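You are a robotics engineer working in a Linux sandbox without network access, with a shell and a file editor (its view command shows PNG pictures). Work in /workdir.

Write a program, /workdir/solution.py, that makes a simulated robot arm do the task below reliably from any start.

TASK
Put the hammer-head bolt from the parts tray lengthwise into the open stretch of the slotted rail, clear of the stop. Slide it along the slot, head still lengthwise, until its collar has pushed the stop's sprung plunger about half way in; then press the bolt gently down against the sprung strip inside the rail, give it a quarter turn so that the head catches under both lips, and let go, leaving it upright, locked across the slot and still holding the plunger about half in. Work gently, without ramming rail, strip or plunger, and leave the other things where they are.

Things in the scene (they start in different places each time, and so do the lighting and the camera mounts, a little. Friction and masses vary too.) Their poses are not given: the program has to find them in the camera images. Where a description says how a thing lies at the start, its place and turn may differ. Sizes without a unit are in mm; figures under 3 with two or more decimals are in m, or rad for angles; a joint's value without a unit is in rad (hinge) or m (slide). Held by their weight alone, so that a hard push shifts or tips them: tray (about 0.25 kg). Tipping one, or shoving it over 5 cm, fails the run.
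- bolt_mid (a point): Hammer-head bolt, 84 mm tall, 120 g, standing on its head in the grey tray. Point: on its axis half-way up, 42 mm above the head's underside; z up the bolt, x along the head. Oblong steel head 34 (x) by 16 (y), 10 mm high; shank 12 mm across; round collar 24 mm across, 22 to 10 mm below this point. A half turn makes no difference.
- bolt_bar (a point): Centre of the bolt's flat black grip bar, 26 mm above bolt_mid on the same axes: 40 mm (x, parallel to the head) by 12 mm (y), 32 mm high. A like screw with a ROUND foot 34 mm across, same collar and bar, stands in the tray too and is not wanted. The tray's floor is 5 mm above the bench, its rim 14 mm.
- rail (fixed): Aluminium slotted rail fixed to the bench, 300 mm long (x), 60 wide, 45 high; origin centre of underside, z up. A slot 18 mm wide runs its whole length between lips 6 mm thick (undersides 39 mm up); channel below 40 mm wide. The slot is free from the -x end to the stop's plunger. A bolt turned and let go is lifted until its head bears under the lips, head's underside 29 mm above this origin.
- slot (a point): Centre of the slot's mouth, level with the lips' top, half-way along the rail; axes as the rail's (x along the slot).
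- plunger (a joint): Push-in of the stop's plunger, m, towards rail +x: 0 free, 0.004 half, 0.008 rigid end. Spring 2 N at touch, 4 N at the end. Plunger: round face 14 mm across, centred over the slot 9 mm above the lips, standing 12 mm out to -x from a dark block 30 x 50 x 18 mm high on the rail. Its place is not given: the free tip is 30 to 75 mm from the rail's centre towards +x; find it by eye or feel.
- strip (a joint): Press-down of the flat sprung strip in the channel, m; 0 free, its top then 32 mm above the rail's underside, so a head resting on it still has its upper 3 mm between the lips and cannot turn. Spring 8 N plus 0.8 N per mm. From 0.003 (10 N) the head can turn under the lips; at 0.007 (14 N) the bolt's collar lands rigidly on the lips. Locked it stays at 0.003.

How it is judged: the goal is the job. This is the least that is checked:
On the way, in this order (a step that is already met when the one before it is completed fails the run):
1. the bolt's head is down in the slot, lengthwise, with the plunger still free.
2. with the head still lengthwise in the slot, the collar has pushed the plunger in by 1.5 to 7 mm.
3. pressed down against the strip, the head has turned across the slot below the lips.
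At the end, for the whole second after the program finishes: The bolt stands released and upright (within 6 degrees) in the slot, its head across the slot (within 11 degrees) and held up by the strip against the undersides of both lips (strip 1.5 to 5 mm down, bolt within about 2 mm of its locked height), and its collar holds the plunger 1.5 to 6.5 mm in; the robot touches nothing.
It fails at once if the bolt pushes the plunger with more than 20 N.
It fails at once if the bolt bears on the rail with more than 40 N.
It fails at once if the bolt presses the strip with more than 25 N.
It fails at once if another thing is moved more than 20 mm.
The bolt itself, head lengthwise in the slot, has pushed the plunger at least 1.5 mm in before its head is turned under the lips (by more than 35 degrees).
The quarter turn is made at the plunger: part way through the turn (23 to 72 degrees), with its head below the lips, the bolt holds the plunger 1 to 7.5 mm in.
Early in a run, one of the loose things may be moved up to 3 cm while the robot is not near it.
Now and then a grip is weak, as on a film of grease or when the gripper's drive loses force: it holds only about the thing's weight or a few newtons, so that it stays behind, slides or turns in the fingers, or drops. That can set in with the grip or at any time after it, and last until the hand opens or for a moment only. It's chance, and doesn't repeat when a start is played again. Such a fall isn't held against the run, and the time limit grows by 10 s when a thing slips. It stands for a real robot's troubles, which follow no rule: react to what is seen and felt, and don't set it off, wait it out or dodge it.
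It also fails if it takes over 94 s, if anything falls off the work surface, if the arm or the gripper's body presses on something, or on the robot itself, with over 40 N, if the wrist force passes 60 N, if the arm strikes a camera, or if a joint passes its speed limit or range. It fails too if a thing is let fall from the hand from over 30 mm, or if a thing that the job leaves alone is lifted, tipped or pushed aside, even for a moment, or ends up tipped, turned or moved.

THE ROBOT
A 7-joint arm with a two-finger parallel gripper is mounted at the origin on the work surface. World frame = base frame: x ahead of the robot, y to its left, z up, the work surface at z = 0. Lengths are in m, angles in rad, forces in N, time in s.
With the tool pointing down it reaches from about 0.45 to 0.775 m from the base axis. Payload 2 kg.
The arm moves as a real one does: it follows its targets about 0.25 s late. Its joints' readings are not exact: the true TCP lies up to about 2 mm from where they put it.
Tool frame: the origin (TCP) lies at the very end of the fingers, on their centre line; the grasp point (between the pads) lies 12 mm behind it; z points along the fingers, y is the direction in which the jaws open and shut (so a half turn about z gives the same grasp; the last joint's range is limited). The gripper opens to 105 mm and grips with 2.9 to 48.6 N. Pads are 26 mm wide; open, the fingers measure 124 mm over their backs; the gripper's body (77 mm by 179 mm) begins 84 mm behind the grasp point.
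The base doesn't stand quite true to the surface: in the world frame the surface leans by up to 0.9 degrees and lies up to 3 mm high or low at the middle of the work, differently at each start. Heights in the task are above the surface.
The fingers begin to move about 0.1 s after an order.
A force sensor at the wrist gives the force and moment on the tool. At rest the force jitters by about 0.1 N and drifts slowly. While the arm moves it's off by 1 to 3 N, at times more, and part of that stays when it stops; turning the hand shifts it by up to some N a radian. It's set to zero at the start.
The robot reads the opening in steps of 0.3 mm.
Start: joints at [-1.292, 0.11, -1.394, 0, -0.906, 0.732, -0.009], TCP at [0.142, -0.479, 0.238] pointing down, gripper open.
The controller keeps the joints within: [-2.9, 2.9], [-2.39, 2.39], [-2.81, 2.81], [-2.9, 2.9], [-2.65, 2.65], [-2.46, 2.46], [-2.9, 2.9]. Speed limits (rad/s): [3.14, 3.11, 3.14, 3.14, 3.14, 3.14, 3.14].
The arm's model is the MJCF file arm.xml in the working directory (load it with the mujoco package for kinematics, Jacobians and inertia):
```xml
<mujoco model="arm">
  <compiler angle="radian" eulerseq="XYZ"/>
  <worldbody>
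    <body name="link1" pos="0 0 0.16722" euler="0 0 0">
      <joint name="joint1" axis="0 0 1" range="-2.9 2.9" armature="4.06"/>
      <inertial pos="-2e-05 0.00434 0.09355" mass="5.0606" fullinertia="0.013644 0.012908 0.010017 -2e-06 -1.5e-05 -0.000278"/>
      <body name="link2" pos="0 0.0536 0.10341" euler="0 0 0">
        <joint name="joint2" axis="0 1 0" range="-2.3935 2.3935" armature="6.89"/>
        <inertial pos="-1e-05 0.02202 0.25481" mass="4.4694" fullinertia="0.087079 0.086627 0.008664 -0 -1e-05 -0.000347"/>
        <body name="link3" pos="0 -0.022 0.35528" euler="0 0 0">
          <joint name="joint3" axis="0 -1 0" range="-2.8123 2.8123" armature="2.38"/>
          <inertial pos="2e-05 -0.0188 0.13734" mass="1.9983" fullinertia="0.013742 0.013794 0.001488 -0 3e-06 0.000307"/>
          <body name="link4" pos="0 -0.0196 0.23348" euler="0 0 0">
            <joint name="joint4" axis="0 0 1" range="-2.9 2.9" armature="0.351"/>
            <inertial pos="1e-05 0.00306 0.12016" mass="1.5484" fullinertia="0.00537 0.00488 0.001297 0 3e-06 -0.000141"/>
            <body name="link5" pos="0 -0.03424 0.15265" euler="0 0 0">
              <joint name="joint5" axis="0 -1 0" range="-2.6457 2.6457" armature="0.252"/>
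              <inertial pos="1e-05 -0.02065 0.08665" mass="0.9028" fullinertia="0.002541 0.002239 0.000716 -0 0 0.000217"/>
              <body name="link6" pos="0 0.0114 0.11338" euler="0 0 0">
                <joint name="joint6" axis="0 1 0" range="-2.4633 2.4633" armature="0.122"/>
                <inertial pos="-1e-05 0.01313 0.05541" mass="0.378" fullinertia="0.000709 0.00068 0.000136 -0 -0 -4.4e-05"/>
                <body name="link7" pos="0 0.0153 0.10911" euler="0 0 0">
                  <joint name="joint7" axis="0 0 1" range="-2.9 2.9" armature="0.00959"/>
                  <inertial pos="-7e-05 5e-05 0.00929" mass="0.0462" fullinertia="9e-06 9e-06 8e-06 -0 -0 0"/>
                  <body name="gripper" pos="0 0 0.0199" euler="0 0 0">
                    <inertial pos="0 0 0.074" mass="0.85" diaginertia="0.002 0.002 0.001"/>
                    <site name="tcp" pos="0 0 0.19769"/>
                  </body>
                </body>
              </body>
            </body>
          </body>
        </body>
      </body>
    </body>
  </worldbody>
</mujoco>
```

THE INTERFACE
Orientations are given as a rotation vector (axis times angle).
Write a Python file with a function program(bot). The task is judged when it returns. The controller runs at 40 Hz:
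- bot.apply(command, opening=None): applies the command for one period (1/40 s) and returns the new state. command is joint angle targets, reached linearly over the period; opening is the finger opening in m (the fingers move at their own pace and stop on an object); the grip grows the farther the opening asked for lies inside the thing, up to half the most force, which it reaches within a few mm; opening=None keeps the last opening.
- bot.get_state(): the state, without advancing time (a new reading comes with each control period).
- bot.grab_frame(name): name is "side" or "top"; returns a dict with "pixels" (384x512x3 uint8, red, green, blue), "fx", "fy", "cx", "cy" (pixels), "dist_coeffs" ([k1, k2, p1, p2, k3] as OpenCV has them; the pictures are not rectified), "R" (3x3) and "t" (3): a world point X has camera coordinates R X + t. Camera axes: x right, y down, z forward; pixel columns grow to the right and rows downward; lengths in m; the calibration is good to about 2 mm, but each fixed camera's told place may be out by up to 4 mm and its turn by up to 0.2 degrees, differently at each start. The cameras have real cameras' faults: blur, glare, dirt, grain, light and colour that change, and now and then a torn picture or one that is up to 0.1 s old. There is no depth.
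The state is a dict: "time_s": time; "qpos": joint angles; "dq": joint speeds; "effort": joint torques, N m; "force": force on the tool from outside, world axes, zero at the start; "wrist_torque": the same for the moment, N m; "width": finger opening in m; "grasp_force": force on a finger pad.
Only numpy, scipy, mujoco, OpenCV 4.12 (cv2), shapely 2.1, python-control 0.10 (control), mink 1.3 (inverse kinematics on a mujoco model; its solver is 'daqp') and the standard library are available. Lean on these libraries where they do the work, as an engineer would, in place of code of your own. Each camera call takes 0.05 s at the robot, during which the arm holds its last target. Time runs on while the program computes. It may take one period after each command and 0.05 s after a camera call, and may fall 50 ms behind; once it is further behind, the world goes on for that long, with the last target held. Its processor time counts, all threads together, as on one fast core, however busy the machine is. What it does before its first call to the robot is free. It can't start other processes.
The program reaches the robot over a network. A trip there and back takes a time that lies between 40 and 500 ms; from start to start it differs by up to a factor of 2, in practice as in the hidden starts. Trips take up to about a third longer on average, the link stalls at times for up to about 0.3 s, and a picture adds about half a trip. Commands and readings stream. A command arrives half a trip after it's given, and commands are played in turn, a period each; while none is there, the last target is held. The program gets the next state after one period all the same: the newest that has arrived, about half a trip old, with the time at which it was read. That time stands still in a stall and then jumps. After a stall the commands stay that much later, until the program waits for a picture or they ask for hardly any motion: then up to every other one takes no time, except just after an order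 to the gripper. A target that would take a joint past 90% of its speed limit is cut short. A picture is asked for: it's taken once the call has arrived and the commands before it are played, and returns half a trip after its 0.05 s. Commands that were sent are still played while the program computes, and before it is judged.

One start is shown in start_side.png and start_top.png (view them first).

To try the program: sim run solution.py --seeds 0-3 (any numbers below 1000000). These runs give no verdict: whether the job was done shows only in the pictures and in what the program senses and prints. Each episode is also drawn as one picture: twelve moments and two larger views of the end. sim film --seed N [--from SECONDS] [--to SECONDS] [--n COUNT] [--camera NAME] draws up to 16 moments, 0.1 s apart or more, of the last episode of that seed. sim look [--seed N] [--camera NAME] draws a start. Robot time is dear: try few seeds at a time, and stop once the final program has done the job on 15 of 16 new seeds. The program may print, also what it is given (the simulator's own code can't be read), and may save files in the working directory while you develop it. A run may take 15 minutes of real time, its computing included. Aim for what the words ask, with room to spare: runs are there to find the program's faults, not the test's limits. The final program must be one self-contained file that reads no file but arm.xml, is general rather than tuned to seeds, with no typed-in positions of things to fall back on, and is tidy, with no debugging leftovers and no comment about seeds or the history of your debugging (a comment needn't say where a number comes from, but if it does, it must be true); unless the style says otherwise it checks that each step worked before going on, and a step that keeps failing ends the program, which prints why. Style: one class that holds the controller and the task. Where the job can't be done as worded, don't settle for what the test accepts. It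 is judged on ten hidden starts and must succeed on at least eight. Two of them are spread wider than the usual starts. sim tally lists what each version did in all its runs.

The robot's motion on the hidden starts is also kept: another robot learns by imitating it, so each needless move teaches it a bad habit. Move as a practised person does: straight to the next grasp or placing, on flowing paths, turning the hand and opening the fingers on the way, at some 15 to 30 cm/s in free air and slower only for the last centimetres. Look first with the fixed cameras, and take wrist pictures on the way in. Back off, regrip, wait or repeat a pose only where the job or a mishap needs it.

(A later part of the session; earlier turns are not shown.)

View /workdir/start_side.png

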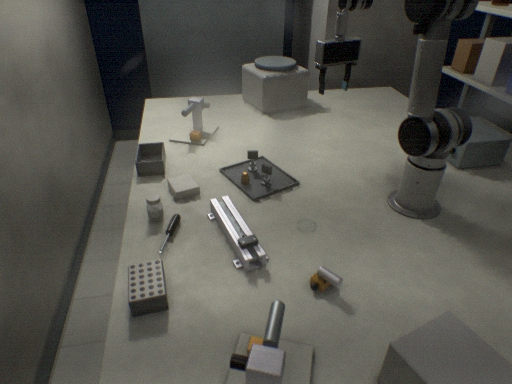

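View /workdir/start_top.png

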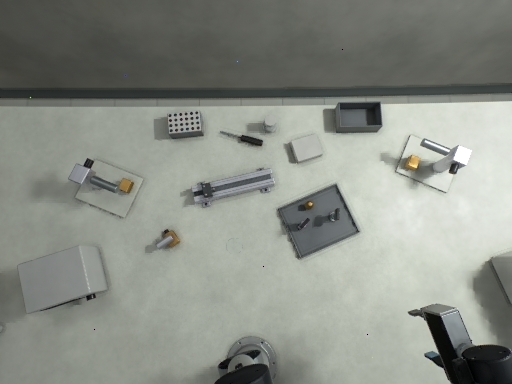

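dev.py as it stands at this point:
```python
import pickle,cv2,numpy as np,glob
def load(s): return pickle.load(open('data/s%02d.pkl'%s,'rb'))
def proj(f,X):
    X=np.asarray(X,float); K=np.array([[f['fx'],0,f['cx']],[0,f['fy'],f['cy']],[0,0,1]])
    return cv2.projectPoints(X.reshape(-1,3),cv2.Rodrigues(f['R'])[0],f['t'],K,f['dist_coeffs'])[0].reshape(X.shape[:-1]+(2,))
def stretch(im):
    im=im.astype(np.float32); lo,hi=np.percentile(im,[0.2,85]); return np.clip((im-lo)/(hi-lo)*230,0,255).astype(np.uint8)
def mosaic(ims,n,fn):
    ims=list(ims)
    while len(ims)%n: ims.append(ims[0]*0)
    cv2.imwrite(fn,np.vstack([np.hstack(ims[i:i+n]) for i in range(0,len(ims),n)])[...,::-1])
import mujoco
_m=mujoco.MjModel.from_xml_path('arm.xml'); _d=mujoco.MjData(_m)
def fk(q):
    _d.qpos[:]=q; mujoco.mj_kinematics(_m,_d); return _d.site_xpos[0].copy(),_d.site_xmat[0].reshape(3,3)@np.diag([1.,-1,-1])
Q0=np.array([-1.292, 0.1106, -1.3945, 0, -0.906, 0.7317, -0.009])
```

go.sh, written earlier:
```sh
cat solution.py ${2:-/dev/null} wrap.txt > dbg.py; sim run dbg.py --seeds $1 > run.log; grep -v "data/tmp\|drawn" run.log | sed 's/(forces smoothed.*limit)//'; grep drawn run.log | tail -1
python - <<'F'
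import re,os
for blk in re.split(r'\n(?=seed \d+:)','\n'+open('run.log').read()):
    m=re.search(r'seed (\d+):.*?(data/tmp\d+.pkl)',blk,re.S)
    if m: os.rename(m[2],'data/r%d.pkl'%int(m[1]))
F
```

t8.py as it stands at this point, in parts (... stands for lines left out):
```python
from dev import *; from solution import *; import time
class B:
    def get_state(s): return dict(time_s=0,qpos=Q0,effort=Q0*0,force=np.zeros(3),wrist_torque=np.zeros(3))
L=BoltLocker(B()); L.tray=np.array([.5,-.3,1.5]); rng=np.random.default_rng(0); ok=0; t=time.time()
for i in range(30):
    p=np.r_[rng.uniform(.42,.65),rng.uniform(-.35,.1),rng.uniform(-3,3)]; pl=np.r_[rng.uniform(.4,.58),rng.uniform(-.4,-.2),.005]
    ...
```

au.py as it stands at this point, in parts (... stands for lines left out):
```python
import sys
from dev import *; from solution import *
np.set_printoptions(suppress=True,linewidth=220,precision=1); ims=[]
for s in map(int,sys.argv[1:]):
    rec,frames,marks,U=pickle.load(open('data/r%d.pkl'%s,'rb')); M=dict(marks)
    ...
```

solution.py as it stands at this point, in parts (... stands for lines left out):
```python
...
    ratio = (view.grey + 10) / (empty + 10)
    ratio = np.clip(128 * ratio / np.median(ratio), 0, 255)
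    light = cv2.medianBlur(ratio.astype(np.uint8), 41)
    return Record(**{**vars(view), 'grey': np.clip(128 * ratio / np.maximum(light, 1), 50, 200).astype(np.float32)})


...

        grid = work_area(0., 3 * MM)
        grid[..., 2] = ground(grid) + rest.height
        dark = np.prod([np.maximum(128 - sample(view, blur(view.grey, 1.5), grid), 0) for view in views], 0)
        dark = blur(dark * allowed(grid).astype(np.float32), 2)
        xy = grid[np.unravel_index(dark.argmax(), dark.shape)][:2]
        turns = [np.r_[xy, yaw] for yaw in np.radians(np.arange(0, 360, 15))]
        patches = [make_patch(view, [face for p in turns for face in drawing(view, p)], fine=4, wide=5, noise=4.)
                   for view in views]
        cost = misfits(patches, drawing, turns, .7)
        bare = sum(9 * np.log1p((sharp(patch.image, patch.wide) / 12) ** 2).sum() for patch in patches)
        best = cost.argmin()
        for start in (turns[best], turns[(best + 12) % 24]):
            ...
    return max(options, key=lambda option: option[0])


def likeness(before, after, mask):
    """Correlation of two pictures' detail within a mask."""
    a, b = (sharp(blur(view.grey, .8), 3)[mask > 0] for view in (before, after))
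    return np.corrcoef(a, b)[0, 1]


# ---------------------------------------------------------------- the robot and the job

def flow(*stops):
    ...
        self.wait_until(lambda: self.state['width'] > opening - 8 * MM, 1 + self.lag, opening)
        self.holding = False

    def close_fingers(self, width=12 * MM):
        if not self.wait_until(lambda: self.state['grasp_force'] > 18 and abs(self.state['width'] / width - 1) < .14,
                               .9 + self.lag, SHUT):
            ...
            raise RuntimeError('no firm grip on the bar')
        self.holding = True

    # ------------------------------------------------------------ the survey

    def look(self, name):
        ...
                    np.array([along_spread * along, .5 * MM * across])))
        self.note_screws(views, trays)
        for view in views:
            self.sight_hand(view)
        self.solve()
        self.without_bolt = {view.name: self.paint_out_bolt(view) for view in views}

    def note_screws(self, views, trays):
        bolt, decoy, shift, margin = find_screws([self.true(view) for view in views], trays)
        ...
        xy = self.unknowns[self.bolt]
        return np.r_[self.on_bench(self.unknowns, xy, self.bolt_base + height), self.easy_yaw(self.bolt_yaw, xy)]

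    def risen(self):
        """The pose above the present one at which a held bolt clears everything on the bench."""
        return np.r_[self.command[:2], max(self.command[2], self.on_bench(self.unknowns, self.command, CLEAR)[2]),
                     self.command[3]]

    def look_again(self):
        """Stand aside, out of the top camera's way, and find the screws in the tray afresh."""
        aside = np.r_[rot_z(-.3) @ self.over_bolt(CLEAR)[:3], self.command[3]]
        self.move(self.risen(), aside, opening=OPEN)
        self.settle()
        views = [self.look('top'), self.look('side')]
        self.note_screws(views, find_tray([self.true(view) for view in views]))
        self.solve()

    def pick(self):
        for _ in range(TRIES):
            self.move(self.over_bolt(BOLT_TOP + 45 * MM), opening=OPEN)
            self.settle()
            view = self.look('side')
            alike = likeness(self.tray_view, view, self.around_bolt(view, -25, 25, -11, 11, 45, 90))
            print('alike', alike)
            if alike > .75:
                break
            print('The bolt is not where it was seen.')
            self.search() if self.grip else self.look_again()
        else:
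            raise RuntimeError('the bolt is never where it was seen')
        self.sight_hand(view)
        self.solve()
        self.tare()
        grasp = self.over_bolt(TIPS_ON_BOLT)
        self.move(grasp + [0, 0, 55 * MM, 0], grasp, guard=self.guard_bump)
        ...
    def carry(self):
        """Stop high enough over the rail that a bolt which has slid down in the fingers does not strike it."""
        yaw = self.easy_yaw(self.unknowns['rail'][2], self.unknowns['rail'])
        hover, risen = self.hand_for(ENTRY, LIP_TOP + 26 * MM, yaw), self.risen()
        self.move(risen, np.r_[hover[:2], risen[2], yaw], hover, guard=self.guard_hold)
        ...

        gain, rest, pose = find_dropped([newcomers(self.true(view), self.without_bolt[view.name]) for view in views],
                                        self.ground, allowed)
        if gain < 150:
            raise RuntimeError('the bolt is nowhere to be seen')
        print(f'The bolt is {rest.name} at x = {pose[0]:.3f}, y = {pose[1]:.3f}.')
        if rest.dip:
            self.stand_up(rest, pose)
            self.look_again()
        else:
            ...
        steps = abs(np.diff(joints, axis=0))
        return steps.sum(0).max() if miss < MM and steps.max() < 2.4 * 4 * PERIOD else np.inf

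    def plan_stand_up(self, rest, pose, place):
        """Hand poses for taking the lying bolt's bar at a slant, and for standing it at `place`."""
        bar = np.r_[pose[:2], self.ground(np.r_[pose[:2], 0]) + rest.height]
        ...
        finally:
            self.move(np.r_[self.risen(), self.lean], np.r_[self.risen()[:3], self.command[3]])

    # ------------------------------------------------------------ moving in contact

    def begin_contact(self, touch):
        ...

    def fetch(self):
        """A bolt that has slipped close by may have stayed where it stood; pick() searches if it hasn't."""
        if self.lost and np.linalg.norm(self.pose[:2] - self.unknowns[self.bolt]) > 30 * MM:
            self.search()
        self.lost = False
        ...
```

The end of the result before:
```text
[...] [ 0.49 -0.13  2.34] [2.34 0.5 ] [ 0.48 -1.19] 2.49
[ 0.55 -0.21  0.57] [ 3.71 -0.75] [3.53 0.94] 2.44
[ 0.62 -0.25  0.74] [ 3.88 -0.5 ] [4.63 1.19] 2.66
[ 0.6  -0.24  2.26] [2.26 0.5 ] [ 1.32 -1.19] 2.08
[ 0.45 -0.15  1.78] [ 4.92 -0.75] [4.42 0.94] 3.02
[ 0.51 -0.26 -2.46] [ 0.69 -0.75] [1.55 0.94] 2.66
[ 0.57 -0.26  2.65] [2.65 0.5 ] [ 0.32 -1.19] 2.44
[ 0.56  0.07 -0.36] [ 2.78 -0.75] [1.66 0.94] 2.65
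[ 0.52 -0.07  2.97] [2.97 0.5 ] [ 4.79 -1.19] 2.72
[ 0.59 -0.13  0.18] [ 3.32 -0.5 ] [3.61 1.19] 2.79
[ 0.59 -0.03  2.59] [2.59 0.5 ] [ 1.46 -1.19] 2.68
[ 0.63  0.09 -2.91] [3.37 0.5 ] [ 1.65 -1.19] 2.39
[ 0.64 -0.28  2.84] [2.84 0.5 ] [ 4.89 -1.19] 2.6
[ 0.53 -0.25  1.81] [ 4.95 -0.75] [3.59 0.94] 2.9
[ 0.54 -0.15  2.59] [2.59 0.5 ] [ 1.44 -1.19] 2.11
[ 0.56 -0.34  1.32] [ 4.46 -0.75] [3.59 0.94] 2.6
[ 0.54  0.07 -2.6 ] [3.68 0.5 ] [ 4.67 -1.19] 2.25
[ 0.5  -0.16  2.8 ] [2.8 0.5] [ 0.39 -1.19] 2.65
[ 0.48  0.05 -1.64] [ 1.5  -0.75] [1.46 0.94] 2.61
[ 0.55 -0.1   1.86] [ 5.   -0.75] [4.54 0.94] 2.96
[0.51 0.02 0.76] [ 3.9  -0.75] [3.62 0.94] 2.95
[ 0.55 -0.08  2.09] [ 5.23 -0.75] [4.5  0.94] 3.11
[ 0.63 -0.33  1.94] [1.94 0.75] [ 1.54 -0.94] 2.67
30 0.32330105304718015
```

```bash
cd /workdir; python - <<'E'
w=open('wrap.txt').read()
w=w.replace("            st=bot.apply(q,o);","""            o=inject(o)
            st=bot.apply(q,o);""").replace("    L=BoltLocker(B())","""    fs=dict(n=0,done=False)
    def inject(o):
        F=globals().get('FAULT')
        if not F or fs['done'] or not any(m[0]==F[1] for m in marks): return o
        fs['n']+=1; k=fs['n']-int(F[2]*40)
        if k<0: return o
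        if F[0]=='drop':
            if k==12: fs['done']=True; return 0.
            return .017
        if o is not None and o>.02: fs['done']=True; return o
        return .01195
    L=BoltLocker(B())""")
open('wrap.txt','w').write(w)
E
cat > f.sh <<'E'
echo "FAULT=$2" > fault.txt; echo "== $2"; bash go.sh $1 fault.txt | grep -v "margin\|printed\|picture\|^1 run"
E
export OMP_NUM_THREADS=1 OPENBLAS_NUM_THREADS=1; bash go.sh 15,18,19;  python au.py 15 18 19; bash f.sh 24 "('drop','carry',.3)";  bash f.sh 25 "('drop','carry',1.4)"; bash f.sh 26 "('drop','carry',.8)"
```

```text
seed 15: ran (31.42 s, 2.32 s of it while the program computed)
  peaks : {'wrist_N': 11.45, 'joint_speed': 0.56}
  printed:
    margin 364.2499237060547
    alike 0.9053342780837192
    touch -1.2560927262083021
    plunger 0.18016177334260336
    press [-0.55 -4.31 11.53 -1.02  0.22 -0.  ] 4.600569684612616
    depth 4.061648146744826 grip [ 0.46 -0.03] [-1.33 -2.12 11.15 -0.84  0.55  0.05]
    off [-0.06 -0.03 -0.13]
    caught 3.684810232231994 9.791539559439498 4.055150503963536
    Locked: the plunger is seen 1.9 mm in, the head 2 degrees off square.
    survey 0.0 pick 2.3 carry 7.3 insert 11.6 slide 15.8 press 18.9 turn 20.0 centre 21.9 let_go 22.6 check 26.2 audit 18
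seed 18: ran (29.51 s, 1.96 s of it while the program computed)
  peaks : {'wrist_N': 11.06, 'joint_speed': 0.56}
  printed:
    margin 367.6830139160156
    alike 0.9973441793988586
    touch 0.40844587426297485
    plunger 0.6646670631626633
    press [-0.81 -4.87 10.85 -0.96  0.14 -0.01] 4.618233434669744
    depth 3.3625484397802 grip [0.28 0.55] [-1.1  -5.68 11.01 -1.   -0.06 -0.03]
    off [ 0.64 -0.17  0.11]
    caught 3.570300822944822 8.802704625378567 3.3695835806234564
    Locked: the plunger is seen 3.2 mm in, the head 1 degrees off square.
    survey 0.0 pick 2.0 carry 7.1 insert 11.2 slide 14.9 press 18.1 turn 19.1 centre 21.0 let_go 21.6 check 24.6 audit 18
seed 19: ran (33.64 s, 2.38 s of it while the program computed)
  peaks : {'wrist_N': 11.74, 'joint_speed': 0.56}
  printed:
    margin 268.65252685546875
    alike 0.9886466800524594
    At 8.5 s: the bolt has slipped out of the fingers.
    alike 0.9665639803805891
    touch 0.5872967840376275
    plunger 0.7325470346490164
    press [-0.88 -5.26 11.97 -1.08  0.12 -0.01] 4.6506034985175635
    depth 4.511895923971382 grip [0.77 0.25] [-2.3  -3.59 12.17 -0.84  0.59  0.02]
    off [-0.51 -0.98  0.16]
    caught 3.571499428859287 9.943430685489453 4.800540145465921
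    Locked: the plunger is seen 2.8 mm in, the head 1 degrees off square.
    survey 0.0 pick 2.3 carry 7.7 recover 8.5 pick 8.5 carry 11.8 insert 15.5 slide 19.3 press 22.3 turn 23.3 centre 25.2 let_go 25.8 check 28.9 audit 21
3 run
seed 19 drawn, picture: /workdir/pics/film_91_19.png
15 depth,lateral,skew  top [ 2.7 -0.5  1.2] side [2.5 0.2 1. ]
18 depth,lateral,skew  top [ 2.6 -0.2 -1.3] side [ 4.1  1.2 -0.4]
19 depth,lateral,skew  top [ 4.5 -0.4 -3.1] side [ 3.2  1.5 -3.1]
== ('drop','carry',.3)
seed 24: ran (34.37 s, 2.66 s of it while the program computed)
  peaks : {'wrist_N': 11.32, 'joint_speed': 0.55}
    alike 0.9921879909450357
    At 8.0 s: the bolt has slipped out of the fingers.
    alike 0.7684340125290761
    The bolt has shifted in the fingers.
    touch 0.8017189509565287
    plunger -2.2797014485990976
    press [ 0.04 -4.1  11.9  -1.04 -0.12 -0.01] 4.613065497134292
    depth 1.891978552736191 grip [3.46 1.12] [-2.83 -3.49 12.18 -0.67  0.48  0.05]
    off [2.1  2.2  0.33]
    caught 3.5601071963164284 9.94566846604279 3.992511152489879
    Locked: the plunger is seen 4.5 mm in, the head 2 degrees off square.
    survey 0.0 pick 2.2 carry 7.0 recover 8.0 pick 8.0 carry 11.3 insert 15.8 slide 19.4 press 22.2 turn 23.1 centre 25.0 let_go 26.7 check 29.6 audit 21
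== ('drop','carry',1.4)
seed 25: ran (62.86 s, 4.07 s of it while the program computed)
  peaks : {'wrist_N': 18.89, 'joint_speed': 0.53}
    alike 0.9964942551854711
    At 9.2 s: the bolt has slipped out of the fingers.
    [(2432, 'standing', array([ 0.51, -0.04,  4.93])), (2346, 'standing', array([ 0.51, -0.05,  1.89])), (4190, 'lying flat', array([ 0.49, -0.07,  4.43])), (2775, 'lying flat', array([ 0.5 , -0.07,  1.55])), (3515, 'lying on edge', array([ 0.5 , -0.04,  1.52])), (2259, 'lying on edge', array([ 0.51, -0.04,  4.89]))]
    The bolt is lying flat at x = 0.494, y = -0.074.
    At 25.3 s: no firm grip on the bar.
    alike 0.39047069538186674
    The bolt is not where it was seen.
    [(2436, 'standing', array([ 0.5 , -0.03,  1.24])), (2424, 'standing', array([ 0.5 , -0.03,  4.4 ])), (3797, 'lying flat', array([ 0.48, -0.07,  4.26])), (2599, 'lying flat', array([ 0.49, -0.07,  1.58])), (2723, 'lying on edge', array([ 0.5 , -0.03,  1.35])), (2358, 'lying on edge', array([ 0.5 , -0.04,  4.94]))]
    The bolt is lying flat at x = 0.483, y = -0.070.
    At 43.4 s: no firm grip on the bar.
    alike 0.39136279004443636
    The bolt is not where it was seen.
    [(2597, 'standing', array([ 0.5 , -0.02,  1.45])), (2630, 'standing', array([ 0.5 , -0.02,  4.59])), (4152, 'lying flat', array([ 0.47, -0.06,  4.26])), (3213, 'lying flat', array([ 0.48, -0.06,  1.61])), (2358, 'lying on edge', array([ 0.49, -0.05,  4.17])), (2616, 'lying on edge', array([ 0.49, -0.04,  0.84]))]
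    The bolt is lying flat at x = 0.472, y = -0.064.
    At 61.5 s: no firm grip on the bar.
    Giving up after 4 tries.
    survey 0.0 pick 2.4 carry 7.1 recover 9.2 search 9.2 stand_up 14.5 recover 25.3 pick 25.3 search 27.7 stand_up 32.8 recover 43.4 pick 43.4 search 45.8 stand_up 50.9 recover 61.5
== ('drop','carry',.8)
seed 26: ran (59.4 s, 4.2 s of it while the program computed)
  peaks : {'wrist_N': 11.25, 'joint_speed': 0.56}
    alike 0.9882858375279562
    At 8.4 s: the bolt has slipped out of the fingers.
    [(1419, 'standing', array([ 0.45, -0.28,  6.4 ])), (1410, 'standing', array([ 0.45, -0.28,  3.09])), (1684, 'lying flat', array([ 0.45, -0.3 ,  1.17])), (1074, 'lying flat', array([ 0.43, -0.31,  4.09])), (2139, 'lying on edge', array([ 0.44, -0.3 ,  1.11])), (1720, 'lying on edge', array([ 0.44, -0.3 ,  4.04]))]
    The bolt is lying on edge at x = 0.444, y = -0.300.
    alike 0.989462795433365
    touch -1.1654685487228615
    plunger 0.7787551076267919
    press [-0.13 -4.65 12.19 -1.18  0.07 -0.  ] 4.655840686023121
    depth 3.460965511697363 grip [-0.47  0.74] [-0.34 -3.19 12.19 -0.82  0.18  0.02]
    off [0.54 1.33 0.24]
    caught 3.5933957967374255 10.315375995663313 3.3181077994534536
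    Locked: the plunger is seen 4.0 mm in, the head 3 degrees off square.
    survey 0.0 pick 2.3 carry 6.9 recover 8.4 search 8.4 stand_up 12.8 look_again 29.8 pick 33.2 carry 37.0 insert 41.4 slide 45.2 press 48.2 turn 49.2 centre 51.1 let_go 51.8 check 54.7 audit 33
```

```bash
cd /workdir; sim film --seed 25 --from 16 --to 26 --n 8; cat > t9.py <<'E'
from dev import *; from solution import *
def vs(s):
    rec,frames,marks,U=pickle.load(open('data/r%d.pkl'%s,'rb')); return rec,U,[corrected(make_view(frames[k][0],[f[1] for f in frames[k:k+3]]),U[frames[k][0]]) for k in range(0,len(frames),3)]
ims=[]
rec,U,V=vs(25); print([v.name for v in V]); print([(round(r['time_s'],1),round(r['width']*1e3,1),round(r['grasp_force']),round(fk(r['qpos'])[0][2]*1e3,1),r['force'][2].round(1)) for r in rec if 21<r['time_s']<23.5][::4],U['bench'])
for v in V[3:5]+V[6:8]:
    u,w=project(v,np.array([.494,-.06,.01])).round().astype(int); lo=np.array([u-22,w-22])
    im=cv2.resize(stretch(v.rgb[w-22:w+22,u-22:u+22]),None,fx=10,fy=10,interpolation=cv2.INTER_CUBIC); R=rot_z(4.43)@RESTS[1].rotation
    if len(ims)<2:
      for l,uv in draw(v,BOLT,R,np.array([.494,-.074,.008])-.068*R[:,2]):
        if 'bar' in l or 'foot' in l: cv2.polylines(im,[((uv-lo+.5)*10).astype(np.int32)],True,(255,0,0))
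    ims.append(im)
mosaic(ims,4,'pics/v0.png'); ims=[]
for s in list(range(19))+[19,20,24,25,26]:
    _,_,V=vs(s); d=sharp(np.log(blur(V[2].grey,.8)+10)-np.log(blur(V[1].grey,.8)+10),6)[100:330,110:370]; ims.append(cv2.cvtColor(np.clip(128+300*d,0,255).astype(np.uint8),cv2.COLOR_GRAY2RGB))
mosaic(ims,6,'pics/v1.png')
E
python t9.py
```

View /workdir/pics/v0.png

View /workdir/pics/v1.png

View /workdir/pics/part_3_25.png

```text
picture: /workdir/pics/part_3_25.png
['top', 'side', 'side', 'top', 'side', 'side', 'top', 'side', 'side', 'top', 'side']
[(21.0, 63.9, 3, np.float64(12.5), np.float64(7.7)), (21.1, 63.9, 3, np.float64(12.5), np.float64(7.5)), (21.2, 63.9, 3, np.float64(12.5), np.float64(7.6)), (21.3, 63.9, 3, np.float64(12.5), np.float64(7.4)), (21.4, 63.9, 3, np.float64(12.5), np.float64(7.4)), (21.5, 63.9, 3, np.float64(12.5), np.float64(7.5)), (21.6, 63.9, 3, np.float64(12.5), np.float64(7.5)), (21.7, 62.9, 1, np.float64(12.4), np.float64(2.3)), (21.8, 49.3, 0, np.float64(12.0), np.float64(-0.0)), (21.9, 32.4, 0, np.float64(12.7), np.float64(0.3)), (22.0, 14.9, 1, np.float64(13.6), np.float64(0.2)), (22.1, 11.9, 24, np.float64(14.1), np.float64(-1.0)), (22.2, 11.9, 24, np.float64(14.4), np.float64(-1.0)), (22.3, 11.9, 24, np.float64(14.6), np.float64(-1.0)), (22.4, 11.9, 24, np.float64(14.6), np.float64(-1.1)), (22.5, 11.9, 24, np.float64(14.5), np.float64(-1.0)), (22.6, 11.9, 24, np.float64(14.5), np.float64(-0.5)), (22.7, 11.9, 24, np.float64(14.6), np.float64(-0.8)), (22.8, 11.9, 24, np.float64(14.6), np.float64(-0.8)), (22.9, 15.6, 0, np.float64(14.7), np.float64(0.3)), (23.0, 30.8, 0, np.float64(14.7), np.float64(0.2)), (23.1, 48.0, 0, np.float64(14.7), np.float64(0.1)), (23.2, 62.6, 0, np.float64(14.7), np.float64(0.2)), (23.3, 65.5, 0, np.float64(14.8), np.float64(0.4)), (23.4, 65.9, 0, np.float64(14.8), np.float64(0.4))] [-0.00138596  0.00055324 -0.00080504]
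```

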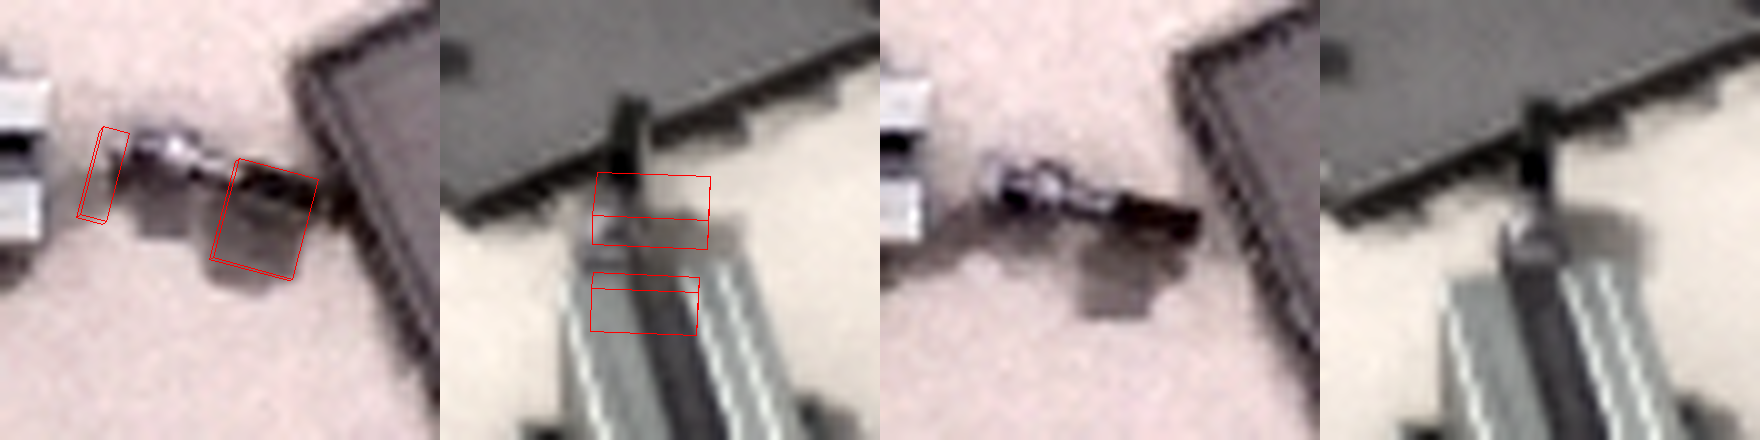

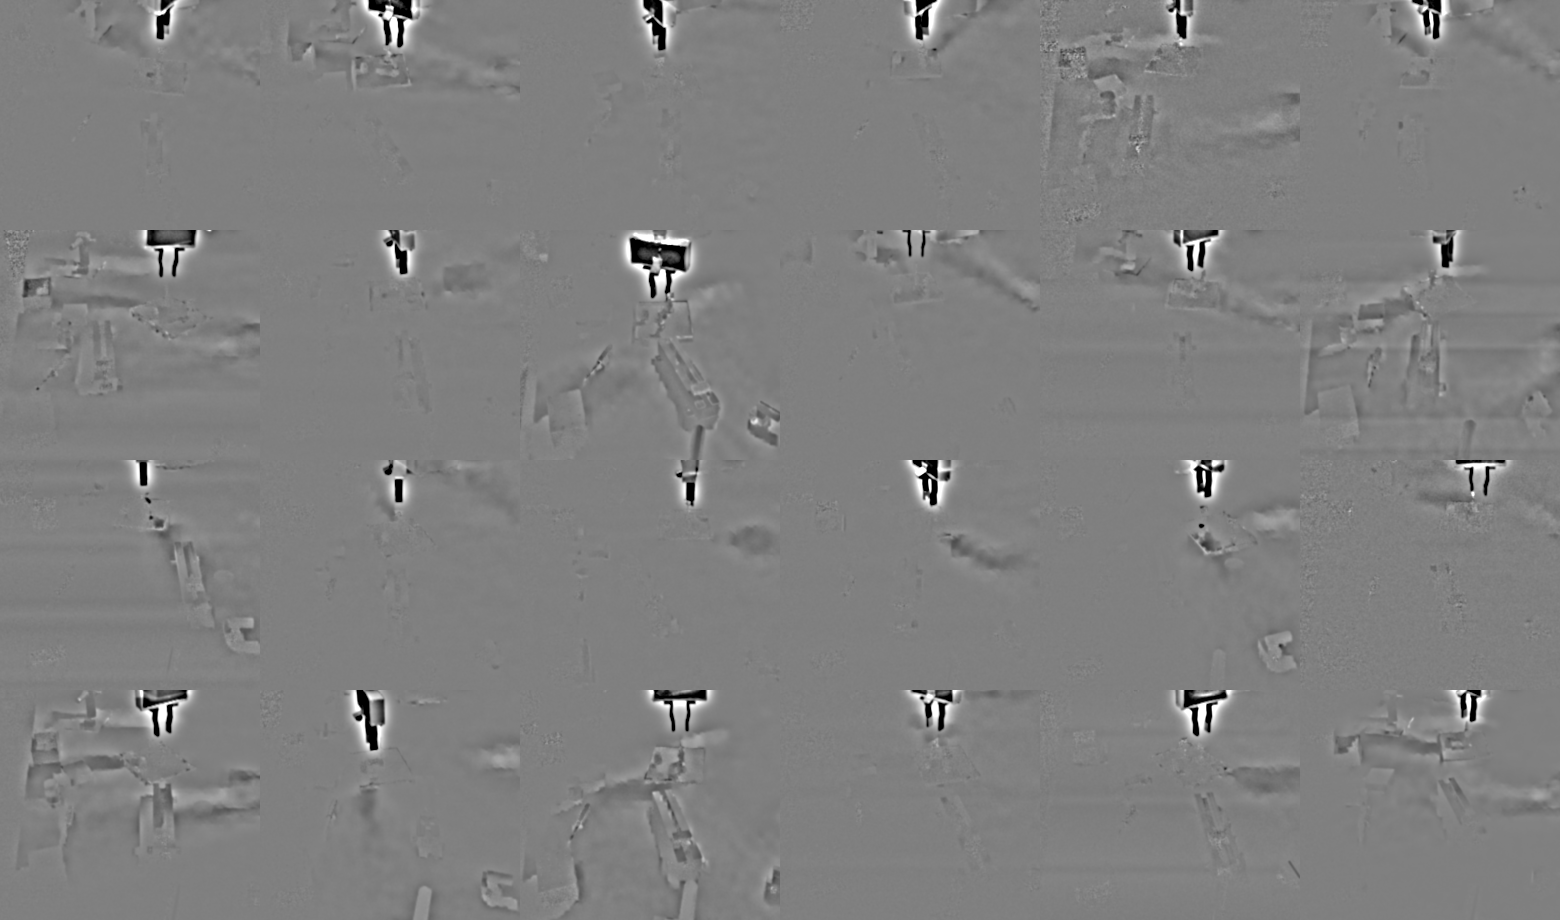

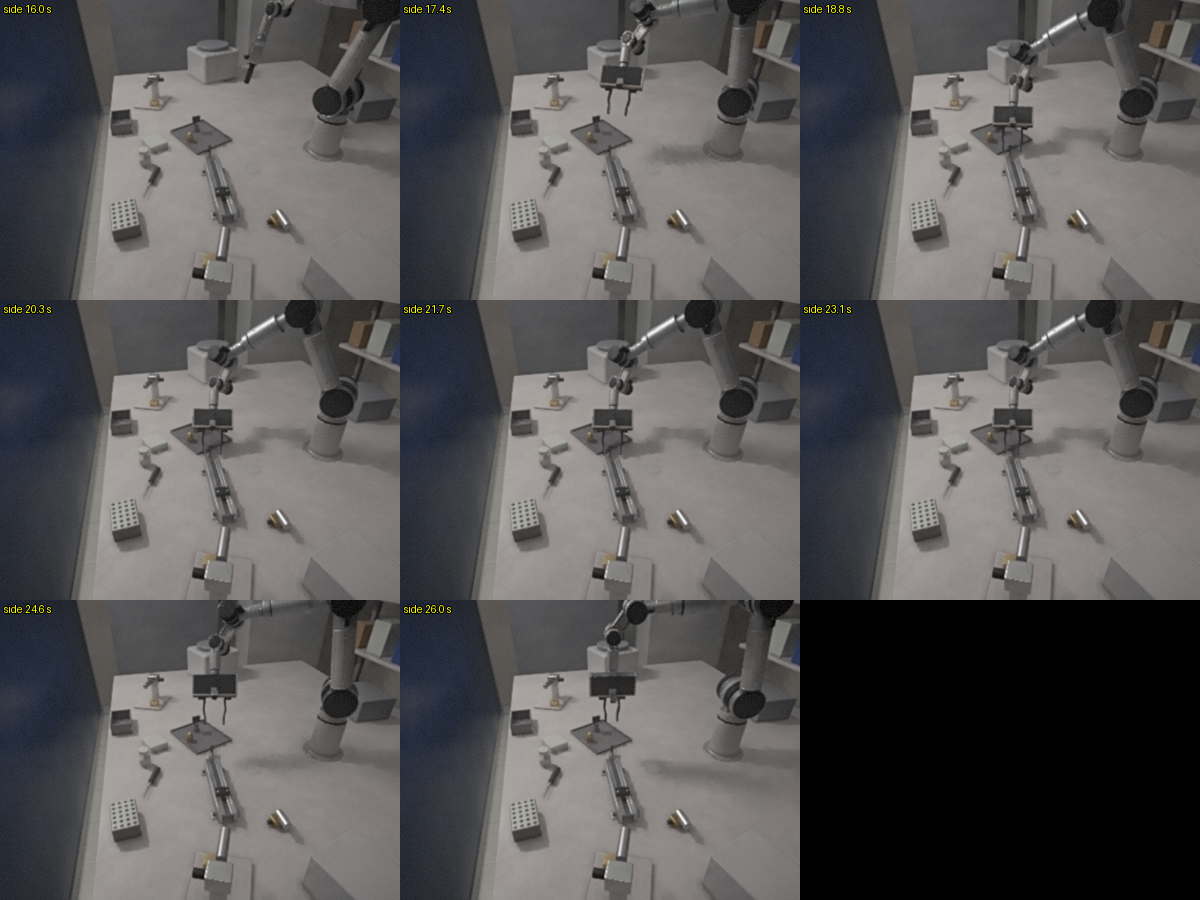

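```bash
cd /workdir; python - <<'E'
s=open('solution.py').read()
def rep(a,b):
    global s
    assert s.count(a)==1,(s.count(a),a)
    s=s.replace(a,b)
def between(a,b,new):
    global s
    i=s.index(a); j=s.index(b,i); s=s[:i]+new+s[j:]
between("def likeness","# ---------------------------------------------------------------- the robot",'''def likeness(before, after, mask, reach=2):
    """Best correlation of two pictures' detail within a mask, and the shift in pixels that gives it."""
    x, y, w, h = cv2.boundingRect(mask)
    window = np.s_[y - reach:y + h + reach, x - reach:x + w + reach]
    a, b = (cv2.resize(sharp(blur(view.grey, .8), 3)[window], None, fx=6, fy=6, interpolation=cv2.INTER_CUBIC)
            for view in (before, after))
    inner = np.s_[6 * reach:-6 * reach]
    score = cv2.matchTemplate(b, a[inner, inner], cv2.TM_CCOEFF_NORMED,
                              mask=np.kron(mask[y:y + h, x:x + w], np.ones((6, 6), np.uint8)))
    _, best, _, at = cv2.minMaxLoc(score)
    return best, np.array(at) / 6 - reach


''')
rep("""            alike = likeness(""","""            alike, shift = likeness(""")
rep("""            print('alike', alike)
            if alike > .75:""","""            print('alike', alike, shift)
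            if alike > .78 and abs(shift).max() < 1.9:""")
rep("""        self.sight_hand(view)
        self.solve()
        self.tare()
        grasp""","""        if np.linalg.norm(shift) > .4:
            self.note_shift(view, shift)
        self.sight_hand(view)
        self.solve()
        self.tare()
        grasp""")
rep("    def pick(self):",'''    def note_shift(self, view, shift):
        """The bolt has been nudged, so that it appears `shift` pixels from where it did."""
        old, base, true = self.bolt, self.bolt_base + BAR_CENTRE, self.true(view)
        bar = self.on_bench(self.unknowns, self.unknowns[old], base)
        per_mm = project(true, bar + np.eye(3)[:2] * MM) - project(true, bar)
        nudge = np.linalg.solve(per_mm.T, shift) * MM
        new = self.bolt = self.new_unknown(bar[:2] + nudge)
        self.facts.append(lambda u: (u[new] - u[old] - nudge) / (.5 * MM))
        self.tray_view = view

    def pick(self):''')
rep("np.maximum(light, 1), 50, 200)","np.maximum(light, 1), 20, 200)")
rep("wide=5, noise=4.)","wide=5, noise=10.)"); rep("patch.wide) / 12) ** 2)","patch.wide) / 30) ** 2)")
rep("dark = np.prod([np.maximum(128 - sample(view, blur(view.grey, 1.5), grid), 0) for view in views], 0)","dark = np.prod([sample(view, blur(np.maximum(128 - view.grey, 0) ** 2, 1.5), grid) for view in views], 0)")
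rep("if gain < 150","if gain < 60")
between("    def plan_stand_up","    # ------------------------------------------------------------ moving in contact",'''    def plan_stand_up(self, pose, place):
        """Poses for taking the lying bolt's bar at a slant, and for standing it at `place` from each way of lying."""
        ground = np.r_[pose[:2], self.ground(np.r_[pose[:2], 0])]
        outward = np.arctan2(place[1], place[0])
        plans = []
        for slant, sense, swing in itertools.product((.75, .5), (1, -1), (0, 1, -1, 2, -2)):
            yaw = np.unwrap([self.easy_yaw(pose[2], pose), pose[2] + np.pi * (sense < 0)])[1]
            tips = rot_z(pose[2]) @ [-4 * MM, 0, 13 * MM * np.sin(slant) + 2 * MM]
            turn = np.unwrap([pose[2], outward + swing])[1] - pose[2]
            take, puts = np.r_[ground + tips, yaw, sense * slant], {}
            for rest in RESTS[1:]:
                from_bar = rot_z(pose[2] + turn) @ rot_y(-rest.dip) @ rot_z(-pose[2]) @ (tips - rest.height * UP)
                puts[rest.name] = np.r_[place + BAR_CENTRE * UP + from_bar, yaw + turn, sense * (slant - rest.dip)]
            put = puts['lying flat']
            travel = self.joint_travel([self.lifted(take), take, self.lifted(take), self.lifted(put), put])
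            plans.append((travel + (slant < .6), take, puts))
        travel, take, puts = min(plans, key=lambda plan: plan[0])
        if np.isinf(travel):
            raise RuntimeError('the bolt lies out of reach')
        return take, puts

    def stand_up(self, pose):
        """Stand the lying bolt on its old place in the tray. The jaws' opening tells how it lies."""
        take, puts = self.plan_stand_up(pose, self.on_bench(self.unknowns, self.unknowns[self.bolt_place], TRAY_FLOOR))
        opening = 66 * MM
        try:
            self.move(self.lifted(take), take + [0, 0, 26 * MM, 0, 0], opening=opening)
            self.settle()
            self.tare()
            if self.creep_down(take[2], 3.5 * MM, 3.):
                self.move(np.r_[self.pose + [0, 0, MM, 0], self.lean])
            self.settle()
            self.close_fingers(up_to=43 * MM)
            rest = min(RESTS[1:], key=lambda rest: abs(rest.width - self.state['width']))
            put = puts[rest.name]
            self.move(self.lifted(take), self.lifted(put), put + [0, 0, 16 * MM, 0, 0], guard=self.guard_hold)
            self.settle()
            self.tare()
            self.creep_down(put[2] - 16 * MM, 2.5 * MM)
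            self.move(np.r_[self.pose, self.lean])
            self.open_fingers(rest.width + 24 * MM)
            self.move(np.r_[self.command + np.r_[45 * MM * self.rotation[:, 2], 0], self.lean])
        finally:
            self.move(self.lifted(np.r_[self.command, self.lean]), self.lifted(self.command))

''')
rep("self.stand_up(rest, pose)","self.stand_up(pose)")
between("    def risen(self)","    def look_again",'''    def lifted(self, pose):
        """The pose above `pose` at which a held bolt clears everything on the bench."""
        return np.r_[pose[:2], max(pose[2], self.on_bench(self.unknowns, pose, CLEAR)[2]), pose[3:]]

''')
s=s.replace("self.risen()","self.lifted(self.command)")
between("    def close_fingers","    # ------------------------------------------------------------ the survey",'''    def close_fingers(self, up_to=13.5 * MM):
        if not self.wait_until(lambda: self.state['grasp_force'] > 18 and 10 * MM < self.state['width'] < up_to,
                               .9 + self.lag, SHUT):
            self.lost = self.lost or self.state['width'] < 7 * MM
            self.open_fingers(up_to + 24 * MM)
            raise RuntimeError('no firm grip on the bar')
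        self.holding = True

''')
rep("""        self.move(self.lifted(self.command), self.home, opening=OPEN)
""","""        self.lost = True
        self.move(self.lifted(self.command), self.home, opening=OPEN)
""")
rep("""        if self.lost and np.linalg.norm(self.pose[:2] - self.unknowns[self.bolt]) > 30 * MM:""","""        if self.lost and np.linalg.norm(self.pose[:2] - self.unknowns[self.bolt]) > 25 * MM:""")
open('solution.py','w').write(s)
w=open('wrap.txt').read()
w=w.replace("    np.set_print","""    if globals().get('GAUGE'):
        lg=L.let_go
        def gauge():
            a=L.rail_axes()[0]; p0=L.pose.copy(); aim=L.aim.copy(); d0=L.depth()
            L.guide_to(aim+np.r_[a*.009,0],.0025,lambda:-L.side_load()@a>8)
            print('GAUGE believed',round(d0*1e3,2),'true',round(8-(L.pose-p0)[:3]@a*1e3,2)); L.guide_to(aim,.006); lg()
        L.let_go=gauge
    np.set_print""")
open('wrap.txt','w').write(w)
E
cat > t10.py <<'E'
import sys
from dev import *; from solution import *
np.set_printoptions(suppress=True,linewidth=220,precision=3)
for s in map(int,sys.argv[1:]):
    rec,frames,marks,U=pickle.load(open('data/r%d.pkl'%s,'rb'))
    class B:
        i=0; st=frames[0][2]
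        def get_state(s): return s.st
        def grab_frame(s,n): nn,f,s.st=frames[s.i]; s.i+=1; assert n==nn; return f
    b=B(); L=BoltLocker(b); L.survey(); L.move=lambda *a,**k:0; L.settle=lambda:0; L.stand_up=L.look_again=lambda *a:0
    for i in range(9,len(frames),3):
        if frames[i][0]=='top' and abs(frames[i][2]['qpos']-Q0).max()<.1: b.i=i; L.search()
E
export OMP_NUM_THREADS=1 OPENBLAS_NUM_THREADS=1; python t10.py 25 26; bash f.sh 27 "('weak','slide',1.5);GAUGE=1";  bash f.sh 28 "('weak','turn',.8);GAUGE=1"; bash f.sh 29 "('weak','insert',.5);GAUGE=1";  bash f.sh 30 "('weak','press',.3);GAUGE=1"; python au.py 27 28 29 30
```

```text
margin 300.5481719970703
[(802, 'standing', array([ 0.508, -0.033,  0.95 ])), (796, 'standing', array([ 0.507, -0.033,  4.093])), (1224, 'lying flat', array([ 0.493, -0.074,  4.395])), (785, 'lying flat', array([ 0.498, -0.065,  1.581])), (1123, 'lying on edge', array([ 0.503, -0.038,  1.506])), (682, 'lying on edge', array([ 0.507, -0.041,  4.981]))]
The bolt is lying flat at x = 0.493, y = -0.074.
[(868, 'standing', array([ 0.502, -0.031,  1.218])), (857, 'standing', array([ 0.502, -0.03 ,  4.368])), (1214, 'lying flat', array([ 0.482, -0.071,  4.259])), (825, 'lying flat', array([ 0.485, -0.065,  1.594])), (1052, 'lying on edge', array([ 0.491, -0.08 ,  4.528])), (504, 'lying on edge', array([ 0.491, -0.071,  1.251]))]
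The bolt is lying flat at x = 0.482, y = -0.071.
[(888, 'standing', array([ 0.494, -0.026,  4.48 ])), (862, 'standing', array([ 0.497, -0.024,  1.431])), (1261, 'lying flat', array([ 0.472, -0.065,  4.257])), (1008, 'lying flat', array([ 0.475, -0.057,  1.613])), (1128, 'lying on edge', array([ 0.48 , -0.07 ,  4.552])), (731, 'lying on edge', array([ 0.48 , -0.07 ,  1.119]))]
The bolt is lying flat at x = 0.472, y = -0.065.
margin 261.3908386230469
[(515, 'standing', array([ 0.45 , -0.281,  0.403])), (517, 'standing', array([ 0.45 , -0.281,  3.651])), (577, 'lying flat', array([ 0.448, -0.297,  1.18 ])), (541, 'lying flat', array([ 0.428, -0.324,  4.073])), (708, 'lying on edge', array([ 0.448, -0.293,  1.124])), (622, 'lying on edge', array([ 0.439, -0.301,  4.044]))]
The bolt is lying on edge at x = 0.448, y = -0.293.
== ('weak','slide',1.5);GAUGE=1
seed 27: ran (56.93 s, 3.1 s of it while the program computed)
  peaks : {'wrist_N': 14.99, 'joint_speed': 0.56}
    alike 0.9980937838554382 [0. 0.]
    touch 1.2642878681352332
    At 18.0 s: the bolt gives way in the fingers.
    plunger -0.22911690234083196
    press [-0.48 -4.32 11.76 -1.    0.02 -0.01] 4.617211597671478
    depth 3.493527535609907 grip [-0.32  1.02] [ 0.8  -3.3  11.45 -0.76  0.35  0.02]
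    off [ 0.51  0.13 -0.02]
    GAUGE believed 3.49 true 2.26
    caught 3.5816299586346467 9.992627525942803 3.866132217104535
    At 38.5 s: the plunger is seen 1.6 mm in, the head 0 degrees off square.
    press [-2.19 -1.59 11.51 -0.34  0.54  0.  ] 4.6240237247678895
    depth 1.8266307834827016 grip [0.38 0.68] [-2.28 -1.82 11.57 -0.34  0.54  0.01]
    off [ 2.17  1.22 -0.3 ]
    GAUGE believed 3.28 true 2.14
    caught 3.545212183393681 9.823667511341299 4.118649932308213
    Locked: the plunger is seen 2.6 mm in, the head 1 degrees off square.
    survey 0.0 pick 2.5 carry 7.5 insert 12.3 slide 16.0 recover 18.0 regrip 21.7 slide 23.7 press 26.4 turn 27.6 centre 29.5 let_go 35.4 check 38.6 recover 38.6 regrip 38.6 press 40.7 turn 41.7 centre 42.0 let_go 48.5 check 51.6 audit 27
== ('weak','turn',.8);GAUGE=1
seed 28: ran (40.83 s, 2.46 s of it while the program computed)
  peaks : {'wrist_N': 14.44, 'joint_speed': 0.56}
    alike 0.9979578256607056 [0. 0.]
    touch -1.1853461300972146
    plunger -0.24927801140599282
    press [-1.96 -4.83 11.16 -1.12  0.55 -0.01] 4.60629695144911
    At 20.6 s: the bolt gives way in the fingers.
    press [-2.32 -1.51 11.09 -0.36  0.53  0.01] 4.656849339126579
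    depth 2.9479999869579716 grip [0.13 1.46] [-1.38 -2.59 11.29 -0.58  0.44  0.02]
    off [ 1.05 -1.02  0.07]
    GAUGE believed 3.29 true 2.65
    caught 3.484290872972723 9.221650737789167 4.062673797909852
    Locked: the plunger is seen 1.9 mm in, the head 1 degrees off square.
    survey 0.0 pick 2.1 carry 6.8 insert 11.5 slide 15.5 press 18.4 turn 19.5 recover 20.6 regrip 23.0 press 25.2 turn 25.7 centre 26.8 let_go 32.7 check 35.8 audit 21
== ('weak','insert',.5);GAUGE=1
seed 29: ran (52.07 s, 2.76 s of it while the program computed)
  peaks : {'wrist_N': 14.29, 'joint_speed': 0.56}
    alike 0.9840704798698425 [0. 0.]
    touch -0.6290682807102987
    At 16.7 s: the bolt gives way in the fingers.
    plunger -1.6905557984519624
    At 22.8 s: the bolt gives way in the fingers.
    At 28.8 s: the bolt gives way in the fingers.
    plunger -2.1861654186740194
    press [-0.06 -5.   11.54 -1.2  -0.01 -0.01] 4.645906505543918
    depth 2.0467460236997734 grip [-3.27  2.18] [ 0.9   1.41 11.75 -0.36 -0.02  0.07]
    off [1.96 2.32 0.28]
    GAUGE believed 3.43 true 2.91
    caught 3.546755478552405 9.348923520074536 4.104475901252812
    Locked: the plunger is seen 4.1 mm in, the head 4 degrees off square.
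    survey 0.0 pick 2.2 carry 6.9 insert 11.4 slide 15.1 recover 16.7 regrip 18.9 slide 20.9 recover 22.8 regrip 25.9 slide 27.9 recover 28.8 regrip 31.0 slide 33.0 press 35.3 turn 36.3 centre 38.3 let_go 44.2 check 47.1 audit 27
== ('weak','press',.3);GAUGE=1
seed 30: ran (43.47 s, 2.61 s of it while the program computed)
  peaks : {'wrist_N': 13.99, 'joint_speed': 0.56}
    alike 0.988116979598999 [0. 0.]
    touch 0.7424501238361136
    plunger 0.05929095504711261
    At 19.5 s: the bolt gives way in the fingers.
    plunger 1.7409377387381815
    press [ 0.46 -4.51 11.91 -1.14 -0.21  0.  ] 4.619557884482872
    depth 5.2513052880077105 grip [0.82 0.95] [-1.18 -2.08 11.62 -0.58 -0.05  0.06]
    off [-1.25 -1.14 -0.13]
    GAUGE believed 4.59 true 4.32
    caught 3.5829986190012706 10.06027803800427 4.224922281451584
    Locked: the plunger is seen 4.6 mm in, the head 2 degrees off square.
    survey 0.0 pick 2.1 carry 7.1 insert 11.8 slide 15.3 press 18.1 recover 19.5 regrip 23.1 slide 25.1 press 27.6 turn 28.6 centre 30.4 let_go 35.9 check 38.8 audit 21
27 depth,lateral,skew  top [ 3.5  1.4 -4.1] side [ 2.3  0.2 -0.3]
28 depth,lateral,skew  top [ 2.6 -0.5 -1. ] side [ 3.2 -0.7  1.3]
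29 depth,lateral,skew  top [ 4.8  0.  -1.3] side [ 4.8 -0.3 -4.2]
30 depth,lateral,skew  top [ 4.1 -0.4  0.8] side [ 4.1  0.1 -0.1]
```

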